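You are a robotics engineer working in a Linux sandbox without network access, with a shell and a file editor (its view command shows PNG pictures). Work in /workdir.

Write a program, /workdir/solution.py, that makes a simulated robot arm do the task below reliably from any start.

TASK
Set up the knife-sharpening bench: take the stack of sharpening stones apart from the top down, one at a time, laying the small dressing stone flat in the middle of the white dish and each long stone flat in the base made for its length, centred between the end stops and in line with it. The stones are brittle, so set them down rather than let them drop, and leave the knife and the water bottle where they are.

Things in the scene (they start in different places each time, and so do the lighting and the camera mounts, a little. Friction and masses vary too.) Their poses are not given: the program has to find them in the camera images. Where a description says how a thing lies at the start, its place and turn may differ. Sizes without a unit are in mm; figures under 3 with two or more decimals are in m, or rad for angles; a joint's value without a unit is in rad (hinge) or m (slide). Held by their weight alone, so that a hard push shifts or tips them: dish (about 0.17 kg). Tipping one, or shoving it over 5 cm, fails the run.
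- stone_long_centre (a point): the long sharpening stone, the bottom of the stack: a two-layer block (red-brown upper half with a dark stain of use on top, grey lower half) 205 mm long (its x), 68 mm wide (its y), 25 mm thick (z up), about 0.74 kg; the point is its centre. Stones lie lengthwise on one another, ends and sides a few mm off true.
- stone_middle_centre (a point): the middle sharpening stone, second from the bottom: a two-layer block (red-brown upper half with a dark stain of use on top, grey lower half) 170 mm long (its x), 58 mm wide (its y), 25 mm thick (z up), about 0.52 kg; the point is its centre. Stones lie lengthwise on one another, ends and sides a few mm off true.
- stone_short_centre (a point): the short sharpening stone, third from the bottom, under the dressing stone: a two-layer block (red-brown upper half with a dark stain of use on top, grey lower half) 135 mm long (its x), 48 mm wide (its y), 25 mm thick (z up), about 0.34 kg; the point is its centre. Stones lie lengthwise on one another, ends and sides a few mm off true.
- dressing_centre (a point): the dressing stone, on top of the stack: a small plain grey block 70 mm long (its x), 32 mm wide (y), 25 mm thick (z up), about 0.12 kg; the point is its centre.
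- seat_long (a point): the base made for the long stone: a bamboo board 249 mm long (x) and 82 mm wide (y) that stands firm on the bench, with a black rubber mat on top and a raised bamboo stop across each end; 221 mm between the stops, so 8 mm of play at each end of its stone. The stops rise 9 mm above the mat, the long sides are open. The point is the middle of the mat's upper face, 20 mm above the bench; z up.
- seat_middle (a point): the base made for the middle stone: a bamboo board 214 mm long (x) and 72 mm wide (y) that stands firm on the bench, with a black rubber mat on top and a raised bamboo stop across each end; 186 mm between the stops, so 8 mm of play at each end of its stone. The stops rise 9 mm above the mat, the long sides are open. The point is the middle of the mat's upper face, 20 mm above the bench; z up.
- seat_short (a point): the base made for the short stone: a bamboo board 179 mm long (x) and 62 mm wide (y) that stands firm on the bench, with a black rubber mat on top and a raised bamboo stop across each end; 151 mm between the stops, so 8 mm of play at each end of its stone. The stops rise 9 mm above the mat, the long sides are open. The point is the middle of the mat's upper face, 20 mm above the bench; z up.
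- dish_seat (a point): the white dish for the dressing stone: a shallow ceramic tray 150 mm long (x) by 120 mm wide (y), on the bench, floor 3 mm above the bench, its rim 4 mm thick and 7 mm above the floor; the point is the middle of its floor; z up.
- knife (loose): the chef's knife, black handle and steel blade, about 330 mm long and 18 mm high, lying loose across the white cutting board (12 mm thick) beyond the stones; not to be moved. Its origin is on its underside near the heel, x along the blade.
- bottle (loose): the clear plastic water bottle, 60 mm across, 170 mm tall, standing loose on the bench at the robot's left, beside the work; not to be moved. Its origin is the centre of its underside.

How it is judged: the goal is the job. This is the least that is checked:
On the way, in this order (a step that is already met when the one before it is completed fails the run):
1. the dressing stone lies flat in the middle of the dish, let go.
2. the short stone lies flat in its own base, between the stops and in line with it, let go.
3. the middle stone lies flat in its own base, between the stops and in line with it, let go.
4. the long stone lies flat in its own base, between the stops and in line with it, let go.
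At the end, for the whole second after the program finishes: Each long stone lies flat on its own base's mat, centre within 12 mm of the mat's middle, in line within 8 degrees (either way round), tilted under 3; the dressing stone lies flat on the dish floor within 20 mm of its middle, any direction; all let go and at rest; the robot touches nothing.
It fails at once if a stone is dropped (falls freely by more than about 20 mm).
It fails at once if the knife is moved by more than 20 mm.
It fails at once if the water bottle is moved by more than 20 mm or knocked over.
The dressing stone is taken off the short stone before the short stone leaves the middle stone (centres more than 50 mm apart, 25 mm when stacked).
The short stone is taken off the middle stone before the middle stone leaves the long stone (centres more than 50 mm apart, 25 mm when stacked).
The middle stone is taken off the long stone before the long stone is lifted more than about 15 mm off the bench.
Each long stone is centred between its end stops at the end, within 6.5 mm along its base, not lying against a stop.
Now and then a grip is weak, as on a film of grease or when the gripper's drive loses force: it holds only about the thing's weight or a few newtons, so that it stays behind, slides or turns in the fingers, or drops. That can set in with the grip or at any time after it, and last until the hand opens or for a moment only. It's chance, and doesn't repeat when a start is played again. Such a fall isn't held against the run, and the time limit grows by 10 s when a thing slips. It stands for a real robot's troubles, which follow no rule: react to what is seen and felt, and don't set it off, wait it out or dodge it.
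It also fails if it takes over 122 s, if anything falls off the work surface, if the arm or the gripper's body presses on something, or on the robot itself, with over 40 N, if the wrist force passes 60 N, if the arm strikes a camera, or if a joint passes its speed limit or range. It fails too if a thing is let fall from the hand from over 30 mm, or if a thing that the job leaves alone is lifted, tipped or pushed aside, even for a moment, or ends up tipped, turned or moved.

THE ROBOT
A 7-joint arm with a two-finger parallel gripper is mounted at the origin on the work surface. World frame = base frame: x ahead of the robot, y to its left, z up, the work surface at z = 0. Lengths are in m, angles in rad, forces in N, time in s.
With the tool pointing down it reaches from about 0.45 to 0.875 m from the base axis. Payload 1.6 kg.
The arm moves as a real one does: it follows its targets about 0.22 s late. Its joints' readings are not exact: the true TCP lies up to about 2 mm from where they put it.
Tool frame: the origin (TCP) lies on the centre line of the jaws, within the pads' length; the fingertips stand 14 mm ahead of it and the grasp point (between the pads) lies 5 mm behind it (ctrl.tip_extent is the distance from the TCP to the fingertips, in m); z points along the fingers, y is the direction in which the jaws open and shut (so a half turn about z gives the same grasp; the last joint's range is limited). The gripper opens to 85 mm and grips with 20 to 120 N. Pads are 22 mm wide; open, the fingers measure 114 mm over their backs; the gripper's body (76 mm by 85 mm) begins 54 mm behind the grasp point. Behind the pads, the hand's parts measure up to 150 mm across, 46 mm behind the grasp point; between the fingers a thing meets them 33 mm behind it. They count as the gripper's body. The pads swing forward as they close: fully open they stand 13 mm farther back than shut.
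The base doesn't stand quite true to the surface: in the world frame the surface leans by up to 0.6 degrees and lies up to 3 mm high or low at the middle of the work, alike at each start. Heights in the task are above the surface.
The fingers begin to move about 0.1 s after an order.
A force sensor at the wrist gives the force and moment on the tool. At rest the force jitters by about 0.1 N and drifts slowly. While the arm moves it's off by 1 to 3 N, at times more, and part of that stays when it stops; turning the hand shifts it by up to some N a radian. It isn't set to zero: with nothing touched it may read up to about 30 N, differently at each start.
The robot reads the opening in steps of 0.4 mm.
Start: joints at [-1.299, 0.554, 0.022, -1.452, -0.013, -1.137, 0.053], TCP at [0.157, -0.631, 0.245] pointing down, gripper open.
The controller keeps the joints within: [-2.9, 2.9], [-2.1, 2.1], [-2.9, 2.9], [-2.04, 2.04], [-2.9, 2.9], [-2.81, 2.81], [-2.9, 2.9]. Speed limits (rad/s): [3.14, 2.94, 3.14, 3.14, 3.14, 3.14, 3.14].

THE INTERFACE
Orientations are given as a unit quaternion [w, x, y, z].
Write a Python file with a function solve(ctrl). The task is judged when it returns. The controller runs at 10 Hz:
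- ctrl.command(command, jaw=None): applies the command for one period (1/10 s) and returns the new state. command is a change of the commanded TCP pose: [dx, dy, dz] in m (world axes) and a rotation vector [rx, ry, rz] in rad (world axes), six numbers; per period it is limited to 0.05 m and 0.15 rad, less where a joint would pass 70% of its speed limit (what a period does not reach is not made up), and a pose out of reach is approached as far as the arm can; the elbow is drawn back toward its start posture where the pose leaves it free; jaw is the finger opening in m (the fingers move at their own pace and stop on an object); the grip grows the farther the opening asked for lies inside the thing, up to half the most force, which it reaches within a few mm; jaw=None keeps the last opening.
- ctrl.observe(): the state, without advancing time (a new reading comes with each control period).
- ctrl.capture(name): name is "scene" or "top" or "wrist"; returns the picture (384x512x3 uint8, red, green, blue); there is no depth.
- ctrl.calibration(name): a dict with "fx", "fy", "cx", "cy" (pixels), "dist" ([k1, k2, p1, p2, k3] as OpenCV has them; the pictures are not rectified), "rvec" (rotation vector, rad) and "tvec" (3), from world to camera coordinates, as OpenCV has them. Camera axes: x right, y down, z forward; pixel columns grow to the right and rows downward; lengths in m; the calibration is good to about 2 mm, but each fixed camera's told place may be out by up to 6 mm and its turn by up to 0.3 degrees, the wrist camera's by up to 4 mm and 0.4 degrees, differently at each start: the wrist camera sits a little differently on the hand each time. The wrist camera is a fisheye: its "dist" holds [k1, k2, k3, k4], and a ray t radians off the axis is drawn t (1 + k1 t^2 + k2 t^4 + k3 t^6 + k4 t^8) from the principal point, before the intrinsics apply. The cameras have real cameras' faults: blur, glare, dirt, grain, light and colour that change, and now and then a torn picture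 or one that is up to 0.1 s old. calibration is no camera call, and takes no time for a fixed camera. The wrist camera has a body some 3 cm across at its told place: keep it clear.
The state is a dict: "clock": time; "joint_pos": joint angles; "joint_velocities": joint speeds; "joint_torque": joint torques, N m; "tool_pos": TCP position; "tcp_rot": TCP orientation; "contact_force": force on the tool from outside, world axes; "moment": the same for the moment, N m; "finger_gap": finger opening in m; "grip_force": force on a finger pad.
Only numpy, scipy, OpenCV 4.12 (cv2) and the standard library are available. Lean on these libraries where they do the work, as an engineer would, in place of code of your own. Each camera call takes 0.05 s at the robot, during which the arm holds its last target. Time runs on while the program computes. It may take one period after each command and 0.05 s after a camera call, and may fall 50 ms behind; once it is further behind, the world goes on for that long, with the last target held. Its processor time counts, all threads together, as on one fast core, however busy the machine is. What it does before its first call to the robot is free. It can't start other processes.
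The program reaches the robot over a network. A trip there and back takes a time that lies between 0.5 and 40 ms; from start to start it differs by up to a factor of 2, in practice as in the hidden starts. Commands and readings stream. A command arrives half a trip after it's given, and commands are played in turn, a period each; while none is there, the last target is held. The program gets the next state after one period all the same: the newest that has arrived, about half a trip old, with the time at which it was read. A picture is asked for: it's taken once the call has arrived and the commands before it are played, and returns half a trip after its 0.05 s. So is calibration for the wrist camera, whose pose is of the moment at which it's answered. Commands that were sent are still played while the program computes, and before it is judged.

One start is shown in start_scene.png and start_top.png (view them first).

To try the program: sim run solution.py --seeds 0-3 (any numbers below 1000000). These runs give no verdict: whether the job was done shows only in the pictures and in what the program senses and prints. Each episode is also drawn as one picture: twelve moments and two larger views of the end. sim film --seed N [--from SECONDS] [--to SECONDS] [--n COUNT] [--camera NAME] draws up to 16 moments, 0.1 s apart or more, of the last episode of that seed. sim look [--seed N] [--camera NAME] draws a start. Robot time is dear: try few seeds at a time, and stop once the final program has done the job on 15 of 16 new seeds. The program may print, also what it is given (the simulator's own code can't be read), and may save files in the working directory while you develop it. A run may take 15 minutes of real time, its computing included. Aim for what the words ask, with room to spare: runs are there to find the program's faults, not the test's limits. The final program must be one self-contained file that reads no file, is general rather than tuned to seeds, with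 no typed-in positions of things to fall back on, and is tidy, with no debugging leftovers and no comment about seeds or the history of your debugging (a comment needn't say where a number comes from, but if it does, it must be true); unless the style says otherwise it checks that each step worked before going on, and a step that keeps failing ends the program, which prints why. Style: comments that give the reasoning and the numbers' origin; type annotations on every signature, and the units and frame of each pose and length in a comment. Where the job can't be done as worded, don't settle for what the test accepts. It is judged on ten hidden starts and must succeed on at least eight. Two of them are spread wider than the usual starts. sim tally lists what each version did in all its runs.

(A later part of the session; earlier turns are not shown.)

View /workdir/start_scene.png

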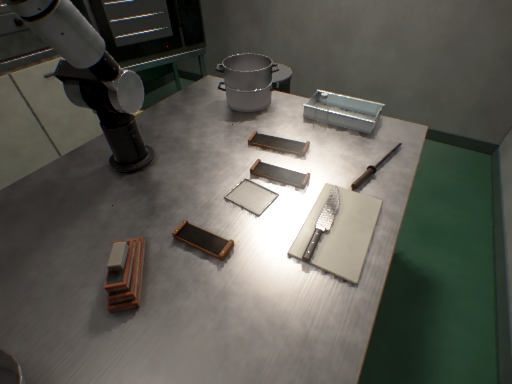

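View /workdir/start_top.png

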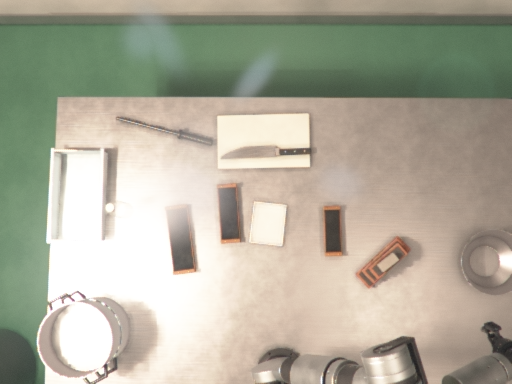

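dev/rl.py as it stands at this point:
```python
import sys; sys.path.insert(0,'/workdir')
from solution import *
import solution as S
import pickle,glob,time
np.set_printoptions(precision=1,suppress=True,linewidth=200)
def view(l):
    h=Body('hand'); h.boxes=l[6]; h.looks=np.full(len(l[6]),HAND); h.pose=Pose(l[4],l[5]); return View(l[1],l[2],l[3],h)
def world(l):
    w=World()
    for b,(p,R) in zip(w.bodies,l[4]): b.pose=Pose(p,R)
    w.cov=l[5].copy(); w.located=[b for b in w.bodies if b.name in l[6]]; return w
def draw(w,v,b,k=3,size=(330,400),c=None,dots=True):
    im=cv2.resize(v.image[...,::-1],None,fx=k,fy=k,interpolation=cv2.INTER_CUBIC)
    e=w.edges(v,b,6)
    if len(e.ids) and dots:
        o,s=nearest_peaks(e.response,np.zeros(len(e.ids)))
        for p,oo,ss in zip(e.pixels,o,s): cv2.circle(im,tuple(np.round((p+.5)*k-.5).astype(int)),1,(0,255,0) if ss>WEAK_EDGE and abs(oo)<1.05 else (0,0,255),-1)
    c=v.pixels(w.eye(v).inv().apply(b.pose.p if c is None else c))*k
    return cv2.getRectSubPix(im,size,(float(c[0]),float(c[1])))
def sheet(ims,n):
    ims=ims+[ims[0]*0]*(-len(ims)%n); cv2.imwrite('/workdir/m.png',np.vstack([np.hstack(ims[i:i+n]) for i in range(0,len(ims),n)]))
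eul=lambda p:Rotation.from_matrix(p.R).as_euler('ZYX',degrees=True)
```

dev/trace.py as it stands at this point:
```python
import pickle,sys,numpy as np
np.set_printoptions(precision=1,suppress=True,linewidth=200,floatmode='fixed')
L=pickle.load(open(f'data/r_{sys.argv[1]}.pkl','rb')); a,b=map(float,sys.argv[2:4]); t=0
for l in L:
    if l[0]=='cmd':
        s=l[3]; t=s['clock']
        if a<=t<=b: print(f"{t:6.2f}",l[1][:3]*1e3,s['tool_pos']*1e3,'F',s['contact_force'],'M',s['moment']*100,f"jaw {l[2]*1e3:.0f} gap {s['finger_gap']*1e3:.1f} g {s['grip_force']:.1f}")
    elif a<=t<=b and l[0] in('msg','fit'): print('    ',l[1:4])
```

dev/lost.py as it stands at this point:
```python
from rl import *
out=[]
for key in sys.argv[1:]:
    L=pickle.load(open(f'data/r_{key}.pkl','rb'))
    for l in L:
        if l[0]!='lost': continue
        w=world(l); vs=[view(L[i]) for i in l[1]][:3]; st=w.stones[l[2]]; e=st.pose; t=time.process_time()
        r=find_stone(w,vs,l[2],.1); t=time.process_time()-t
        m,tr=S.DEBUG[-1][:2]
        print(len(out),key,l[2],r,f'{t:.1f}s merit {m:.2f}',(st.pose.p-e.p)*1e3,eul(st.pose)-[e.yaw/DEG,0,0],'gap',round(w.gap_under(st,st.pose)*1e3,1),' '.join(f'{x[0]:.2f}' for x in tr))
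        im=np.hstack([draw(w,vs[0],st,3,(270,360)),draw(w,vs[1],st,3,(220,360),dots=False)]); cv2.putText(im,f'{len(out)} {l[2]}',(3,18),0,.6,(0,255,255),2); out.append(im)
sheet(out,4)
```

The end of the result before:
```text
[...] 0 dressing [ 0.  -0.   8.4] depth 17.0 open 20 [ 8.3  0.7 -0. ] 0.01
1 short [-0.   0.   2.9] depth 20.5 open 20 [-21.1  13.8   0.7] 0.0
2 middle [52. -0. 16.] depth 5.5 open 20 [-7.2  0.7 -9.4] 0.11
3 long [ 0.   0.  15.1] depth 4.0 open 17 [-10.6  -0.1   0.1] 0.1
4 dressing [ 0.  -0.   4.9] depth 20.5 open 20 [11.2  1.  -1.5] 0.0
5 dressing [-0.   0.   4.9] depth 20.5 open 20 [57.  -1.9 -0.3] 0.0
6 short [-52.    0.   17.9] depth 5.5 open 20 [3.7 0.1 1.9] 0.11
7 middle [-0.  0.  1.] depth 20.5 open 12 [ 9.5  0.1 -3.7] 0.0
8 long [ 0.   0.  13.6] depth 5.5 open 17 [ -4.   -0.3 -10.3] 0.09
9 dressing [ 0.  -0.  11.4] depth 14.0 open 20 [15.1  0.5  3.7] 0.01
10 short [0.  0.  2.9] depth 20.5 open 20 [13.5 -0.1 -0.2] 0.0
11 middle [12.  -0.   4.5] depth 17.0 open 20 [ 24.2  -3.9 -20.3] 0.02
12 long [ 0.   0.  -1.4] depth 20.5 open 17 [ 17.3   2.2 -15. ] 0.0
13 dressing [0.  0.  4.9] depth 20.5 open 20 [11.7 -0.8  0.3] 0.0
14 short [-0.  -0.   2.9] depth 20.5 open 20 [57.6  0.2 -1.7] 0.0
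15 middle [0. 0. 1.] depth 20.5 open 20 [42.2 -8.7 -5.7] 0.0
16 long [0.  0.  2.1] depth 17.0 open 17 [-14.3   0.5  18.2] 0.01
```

```bash
cd /workdir; sim run dev/rec.py --seeds 140,128,125,135 2>&1 | cut -c1-250
```

```text
seed 140: ran (80.8 s, 2.23 s of it while the program computed)
  peaks (forces smoothed over 0.04 s; joint_speed as a share of its limit): {'wrist_N': 14.54, 'joint_speed': 0.42}
  printed:
    [ 10.5] bottle [574. 528.] 0.25/0.07 rmin 0.547
    [ 14.4] dressing stone: the grip came to only 3.9 N
    [ 20.4] dressing hold [-0.1 -0.   5.6] [-0.7 -0.4  8.1] 0.0 g 59.4
    [ 31.7] dressing seated True [ 2.7 -0.8 12.5] [ 0.  0. -0.] touch [(True, -4.5)]
    [ 49.3] short seated True [ 0.  -0.5 12.5] [ 0.1 -0.1  0. ] touch [(True, -1.3)]
    [ 64.2] middle seated True [ 0.6  1.  12.5] [-0.  -0.1  0. ] touch [(True, -0.9)]
    [ 79.1] long seated True [-1.2  0.8 12.7] [ 0.2  0.1 -0. ] touch [(True, 0.7)]
    lowfits midb:0.70 log 62207891
seed 128: ran (77.71 s, 2.23 s of it while the program computed)
  peaks (forces smoothed over 0.04 s; joint_speed as a share of its limit): {'wrist_N': 19.19, 'joint_speed': 0.47}
  printed:
    [ 12.1] bottle [538. 544.] 0.20/0.07 rmin 0.551
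    [ 17.2] dressing hold [0.7 0.  4.9] [-2.3 -0.5  5.1] 0.0 g 59.3
    [ 20.1] dressing hold [-2.3 -0.5  5.1] [ 0.2 -0.6  6.8] 0.0 g 59.4
    [ 25.0] dressing seated True [ 2.5  0.6 12.4] [ 0.8 -0.1 -0. ] touch [(True, -2.3)]
    [ 31.1] short stone: the grip came to only 11.5 N
    [ 46.1] short seated True [-0.1  2.2 12.3] [-0.2 -0.2  0. ] touch [(True, -2.5)]
    [ 61.0] middle seated True [ 0.4  1.3 12.5] [ 0.5 -0.2 -0. ] touch [(True, -0.2)]
    [ 76.0] long seated True [-0.7 -0.  12.8] [0.4 0.9 0. ] touch [(True, 0.4)]
    lowfits dres:0.77 disd:0.74 disd:0.40 midb:0.68 log 91498893
seed 125: ran (90.62 s, 2.21 s of it while the program computed)
  peaks (forces smoothed over 0.04 s; joint_speed as a share of its limit): {'wrist_N': 14.48, 'joint_speed': 0.41}
  printed:
    [ 10.7] bottle [550. 540.] 0.19/0.11 rmin 0.446
    [ 15.7] dressing hold [-0.1 -0.   5.3] [-3.1  0.7  5.7] 15.7 g 59.4
    [ 15.7] dressing stone: it hangs badly (3 mm, 16 degrees, 59 N)
    [ 24.5] dressing hold [-0.5 -0.   5.6] [-4.1  1.1  4.7] 21.0 g 40.5
    [ 24.5] dressing stone: it hangs badly (4 mm, 21 degrees, 41 N)
    [ 44.1] dressing seated True [ 2.9  1.2 12.5] [-1.  0. -0.] touch [(True, -1.2)]
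    [ 60.0] short seated True [ 0.1  1.4 12.4] [ 0.1 -0.1  0. ] touch [(True, 0.2)]
    [ 74.9] middle seated True [ 1.5  1.3 12.3] [ 0.  -0.1  0. ] touch [(True, 0.2)]
    [ 89.0] long seated True [ 0.  -0.1 12.3] [-0.2  0.2  0. ] touch [(True, 0.3)]
    lowfits midb:0.76 dres:0.78 dres:0.78 dres:0.79 dres:0.78 dres:0.75 dres:0.79 log 59249895
seed 135: ran (83.11 s, 2.57 s of it while the program computed)
  peaks (forces smoothed over 0.04 s; joint_speed as a share of its limit): {'wrist_N': 30.81, 'joint_speed': 0.36}
  printed:
    [ 11.7] bottle [510. 488.] 0.14/0.08 rmin 0.498
    [ 16.8] dressing hold [-0.1 -0.   5.7] [-5.7 -0.4  8.8] 19.8 g 59.4
    [ 16.8] dressing stone: it hangs badly (6 mm, 20 degrees, 59 N)
    [ 18.8] dressing stone: the hand bumped into something
    [ 26.5] dressing hold [ 0.  -0.   5.8] [-4.9 -0.5  4.7] 0.0 g 59.4
    [ 29.2] dressing hold [-4.9 -0.5  4.7] [-0.8  0.1  6.7] 0.0 g 59.4
    [ 34.5] dressing seated True [ 1.8  0.9 12.4] [0.6 0.1 0. ] touch [(True, -2.3)]
    [ 51.0] short seated True [ 0.1  0.6 12.2] [-0.2 -0.1  0. ] touch [(True, -3.2)]
    [ 59.2] middle hold [ 0.  -0.   2.3] [-0.7 -0.2 -0.2] 0.0 g 64.6
    [ 67.0] middle seated True [-0.3 -1.  12.6] [-0.1  0.1  0. ] touch [(True, 1.9)]
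    [ 81.4] long seated True [-0.1 -1.1 12.7] [-0.1  0.1 -0. ] touch [(True, 1.9)]
    lowfits dres:0.72 dres:0.74 log 07756897
seed 125 drawn, picture: /workdir/pics/film_29_125.png
seed 128 drawn, picture: /workdir/pics/film_29_128.png
seed 135 drawn, picture: /workdir/pics/film_29_135.png
seed 140 drawn, picture: /workdir/pics/film_29_140.png
4 run
```

```bash
cd /workdir; export OMP_NUM_THREADS=1; cat > dev/held.py <<'E'
from rl import *
out=[]; nm=sys.argv[1]
for key in sys.argv[2:]:
    L=pickle.load(open(f'data/r_{key}.pkl','rb')); seen=set()
    for l in L:
        if l[0]!='fit' or nm not in l[2] or 'stone' not in l[2] or l[1][0] in seen or len(l[1])>1: continue
        v=view(L[l[1][0]]); w=world(l); b=[b for b in w.bodies if b.name==l[2]][0]
        if np.linalg.norm(v.hand.pose.p-b.pose.p)>.03: continue
        seen.add(l[1][0]); a=draw(w,v,b,4,(280,420),v.hand.pose.apply(np.array([.015,0,0])))
        for x,(p,R) in zip(w.bodies,l[7]): x.pose=Pose(p,R)
        out.append(np.hstack([a,draw(w,v,b,4,(280,420),v.hand.pose.apply(np.array([.015,0,0])))])); cv2.putText(out[-1],f'{key} {l[3]:.2f}',(3,18),0,.6,(0,255,255),2)
sheet(out[:12],3)
E
python dev/held.py dress 59249895 07756897 62207891 91498893; python dev/trace.py 59249895 22.6 24.7; python dev/trace.py 07756897 17.8 19.5
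```

View /workdir/m.png

```text
 22.63 [-0.0  0.0 -1.0] [ 528.4 -424.9   95.2] F [-9.8  6.0  0.2] M [ 6.9 10.1  2.2] jaw 52 gap 52.1 g 0.0
 22.73 [-0.0  0.0 -1.0] [ 528.5 -424.9   93.9] F [-9.8  6.0 -0.1] M [ 6.8 11.9  2.7] jaw 52 gap 52.1 g 0.0
 22.83 [0.0 0.0 0.0] [ 528.5 -424.9   92.8] F [-9.6  6.0  0.1] M [ 6.7 12.1  2.4] jaw 52 gap 52.1 g 0.0
 22.93 [0.0 0.0 0.0] [ 528.5 -424.9   91.9] F [-9.7  5.8  0.2] M [10.2 10.0  2.5] jaw 52 gap 52.1 g 0.0
 23.03 [0.0 0.0 0.0] [ 528.5 -424.9   91.4] F [-9.4  5.7  0.3] M [ 6.9 10.1  2.6] jaw 35 gap 52.1 g 0.0
 23.13 [0.0 0.0 0.0] [ 528.5 -424.9   91.3] F [-9.6  5.9  0.2] M [ 7.7 10.9  2.5] jaw 34 gap 42.5 g 0.0
 23.23 [0.0 0.0 0.3] [ 528.5 -424.9   91.2] F [-9.7  5.9  0.2] M [ 7.5 11.2  2.9] jaw 32 gap 34.0 g 0.0
 23.33 [0.0 0.0 0.3] [ 528.5 -425.1   91.2] F [-9.6  5.8  1.0] M [10.7  8.3  0.8] jaw 30 gap 32.0 g 1.4
 23.43 [0.0 0.0 0.3] [ 528.5 -425.1   91.4] F [-10.3   7.4  11.1] M [43.1 21.6 -0.1] jaw 28 gap 30.9 g 50.7
 23.53 [0.0 0.0 0.0] [ 528.5 -425.1   91.4] F [-10.2   6.4   9.3] M [24.5 21.6 -0.2] jaw 20 gap 30.9 g 59.1
 23.63 [0.0 0.0 0.0] [ 528.5 -425.1   91.4] F [-9.9  5.8  6.1] M [12.7 10.3  0.9] jaw 20 gap 30.9 g 59.9
 23.73 [0.0 0.0 0.0] [ 528.5 -425.1   91.3] F [-9.6  5.4  3.9] M [7.7 9.4 0.2] jaw 20 gap 31.3 g 46.8
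 23.83 [0.0 0.0 3.1] [ 528.6 -425.1   91.3] F [-9.6  5.4  3.2] M [2.4 8.0 2.4] jaw 20 gap 31.3 g 41.0
 23.93 [0.0 0.0 6.9] [ 528.2 -424.7   91.5] F [-9.8  5.7 -1.1] M [ 5.1 11.4  3.9] jaw 20 gap 31.3 g 40.5
 24.03 [0.0 0.0 6.9] [ 527.5 -424.0   93.6] F [-9.6  6.5 -1.7] M [ 7.6 11.4  2.3] jaw 20 gap 31.3 g 40.5
 24.13 [0.0 0.0 3.1] [ 527.6 -424.1   99.1] F [-9.3  6.5 -1.9] M [ 7.7 12.9  1.4] jaw 20 gap 31.3 g 40.5
 24.23 [0.0 0.0 0.0] [ 528.3 -424.7  105.5] F [-10.4   5.8  -0.8] M [ 8.2 11.6  1.2] jaw 20 gap 31.3 g 40.5
 24.33 [0.0 0.0 0.0] [ 528.6 -424.9  109.5] F [-9.2  5.7 -0.9] M [ 7.1 11.0  2.4] jaw 20 gap 31.3 g 40.5
 24.43 [0.0 0.0 0.0] [ 528.6 -424.9  111.0] F [-9.8  5.8 -1.1] M [ 7.8 10.6  1.5] jaw 20 gap 31.3 g 40.5
 24.53 [0.0 0.0 0.0] [ 528.4 -424.8  111.3] F [-9.5  5.8 -1.3] M [ 6.7 10.9  1.6] jaw 20 gap 31.3 g 40.5
     ([241], 'dressing stone', 0.7777777777777778)
     ([241], 'dressing stone', 0.84)
     ([241], 'dressing stone', 0.8461538461538461)
     ([241], 'dressing stone', 0.75)
     ([241], 'dressing stone', 0.9375)
     ([241], 'dressing stone', 0.7916666666666666)
     ([241], 'dressing stone', 1.0)
     (24.5333, 'dressing hold [-0.5 -0.   5.6] [-4.1  1.1  4.7] 21.0 g 40.5')
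     (24.5333, 'dressing stone: it hangs badly (4 mm, 21 degrees, 41 N)')
 17.85 [ 0.0  0.0 -4.8] [ 465.4 -311.7  110.2] F [-11.3  -4.6 -11.5] M [  5.1 -34.2  -1.9] jaw 20 gap 30.9 g 59.4
 17.95 [ 0.0  0.0 -4.8] [ 465.3 -311.8  108.9] F [-10.6  -5.0 -11.5] M [  6.1 -33.6  -3.0] jaw 20 gap 30.9 g 59.4
 18.05 [ 0.0  0.0 -2.2] [ 464.8 -312.4  106.7] F [-12.0  -5.0 -11.4] M [  5.3 -35.7   0.1] jaw 20 gap 30.9 g 59.4
 18.15 [0.0 0.0 0.0] [ 463.9 -313.0  103.7] F [-11.3  -5.2 -11.6] M [  5.9 -36.4   0.5] jaw 20 gap 30.9 g 59.4
 18.25 [0.0 0.0 0.0] [ 463.5 -313.1  101.3] F [-12.9  -5.1  -3.2] M [ 9.0 25.7 -2.6] jaw 20 gap 30.9 g 60.2
 18.35 [0.0 0.0 0.0] [ 463.5 -313.1  101.2] F [-15.1  -3.7   2.7] M [32.5 83.7 -7.0] jaw 20 gap 30.9 g 60.9
 18.45 [ 0.4  0.5 -1.7] [ 463.6 -313.1  101.2] F [-16.1  -3.7   3.4] M [ 37.9 105.0  -8.3] jaw 20 gap 30.9 g 61.0
 18.55 [ 0.4  0.5 -1.7] [ 463.6 -313.1  101.1] F [-17.4  -3.4   6.6] M [ 45.1 140.3 -11.6] jaw 20 gap 30.9 g 61.2
 18.65 [0.0 0.0 0.0] [ 463.5 -313.1  100.9] F [-17.9  -2.2  15.0] M [ 60.1 188.8 -14.6] jaw 20 gap 30.9 g 62.1
 18.75 [-1.6 -0.7  6.0] [ 463.5 -313.1  100.8] F [-19.1  -1.5  19.8] M [ 72.4 218.7 -16.0] jaw 20 gap 30.9 g 62.7
     (18.75, 'dressing stone: the hand bumped into something')
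 18.85 [0.0 0.0 0.0] [ 463.5 -313.1  100.9] F [-17.3  -2.4  16.4] M [ 62.7 173.8 -14.2] jaw 51 gap 30.9 g 62.7
 18.95 [0.0 0.0 0.0] [ 465.2 -313.0  100.2] F [-10.6  -5.6 -10.3] M [  4.1 -32.1   0.1] jaw 51 gap 39.4 g 0.0
 19.05 [0.0 0.0 0.0] [ 465.4 -312.1   99.8] F [-11.3  -5.3 -10.1] M [  6.5 -28.7  -0.8] jaw 51 gap 50.6 g 0.0
 19.15 [0.0 0.0 0.0] [ 464.6 -312.0  100.0] F [-11.5  -4.9 -10.4] M [  2.8 -27.2  -0.4] jaw 51 gap 51.0 g 0.0
 19.25 [0.4 0.0 1.2] [ 464.2 -312.2  100.4] F [-11.5  -5.2 -10.4] M [  5.3 -28.0  -1.2] jaw 51 gap 51.0 g 0.0
 19.35 [1.2 0.1 3.2] [ 464.0 -312.2  100.8] F [-11.2  -5.0 -10.3] M [  5.2 -27.7  -0.7] jaw 51 gap 51.0 g 0.0
 19.45 [1.6 0.1 4.5] [ 463.7 -311.9  101.8] F [-11.5  -5.0 -10.7] M [  5.0 -27.3  -0.2] jaw 51 gap 51.0 g 0.0
```

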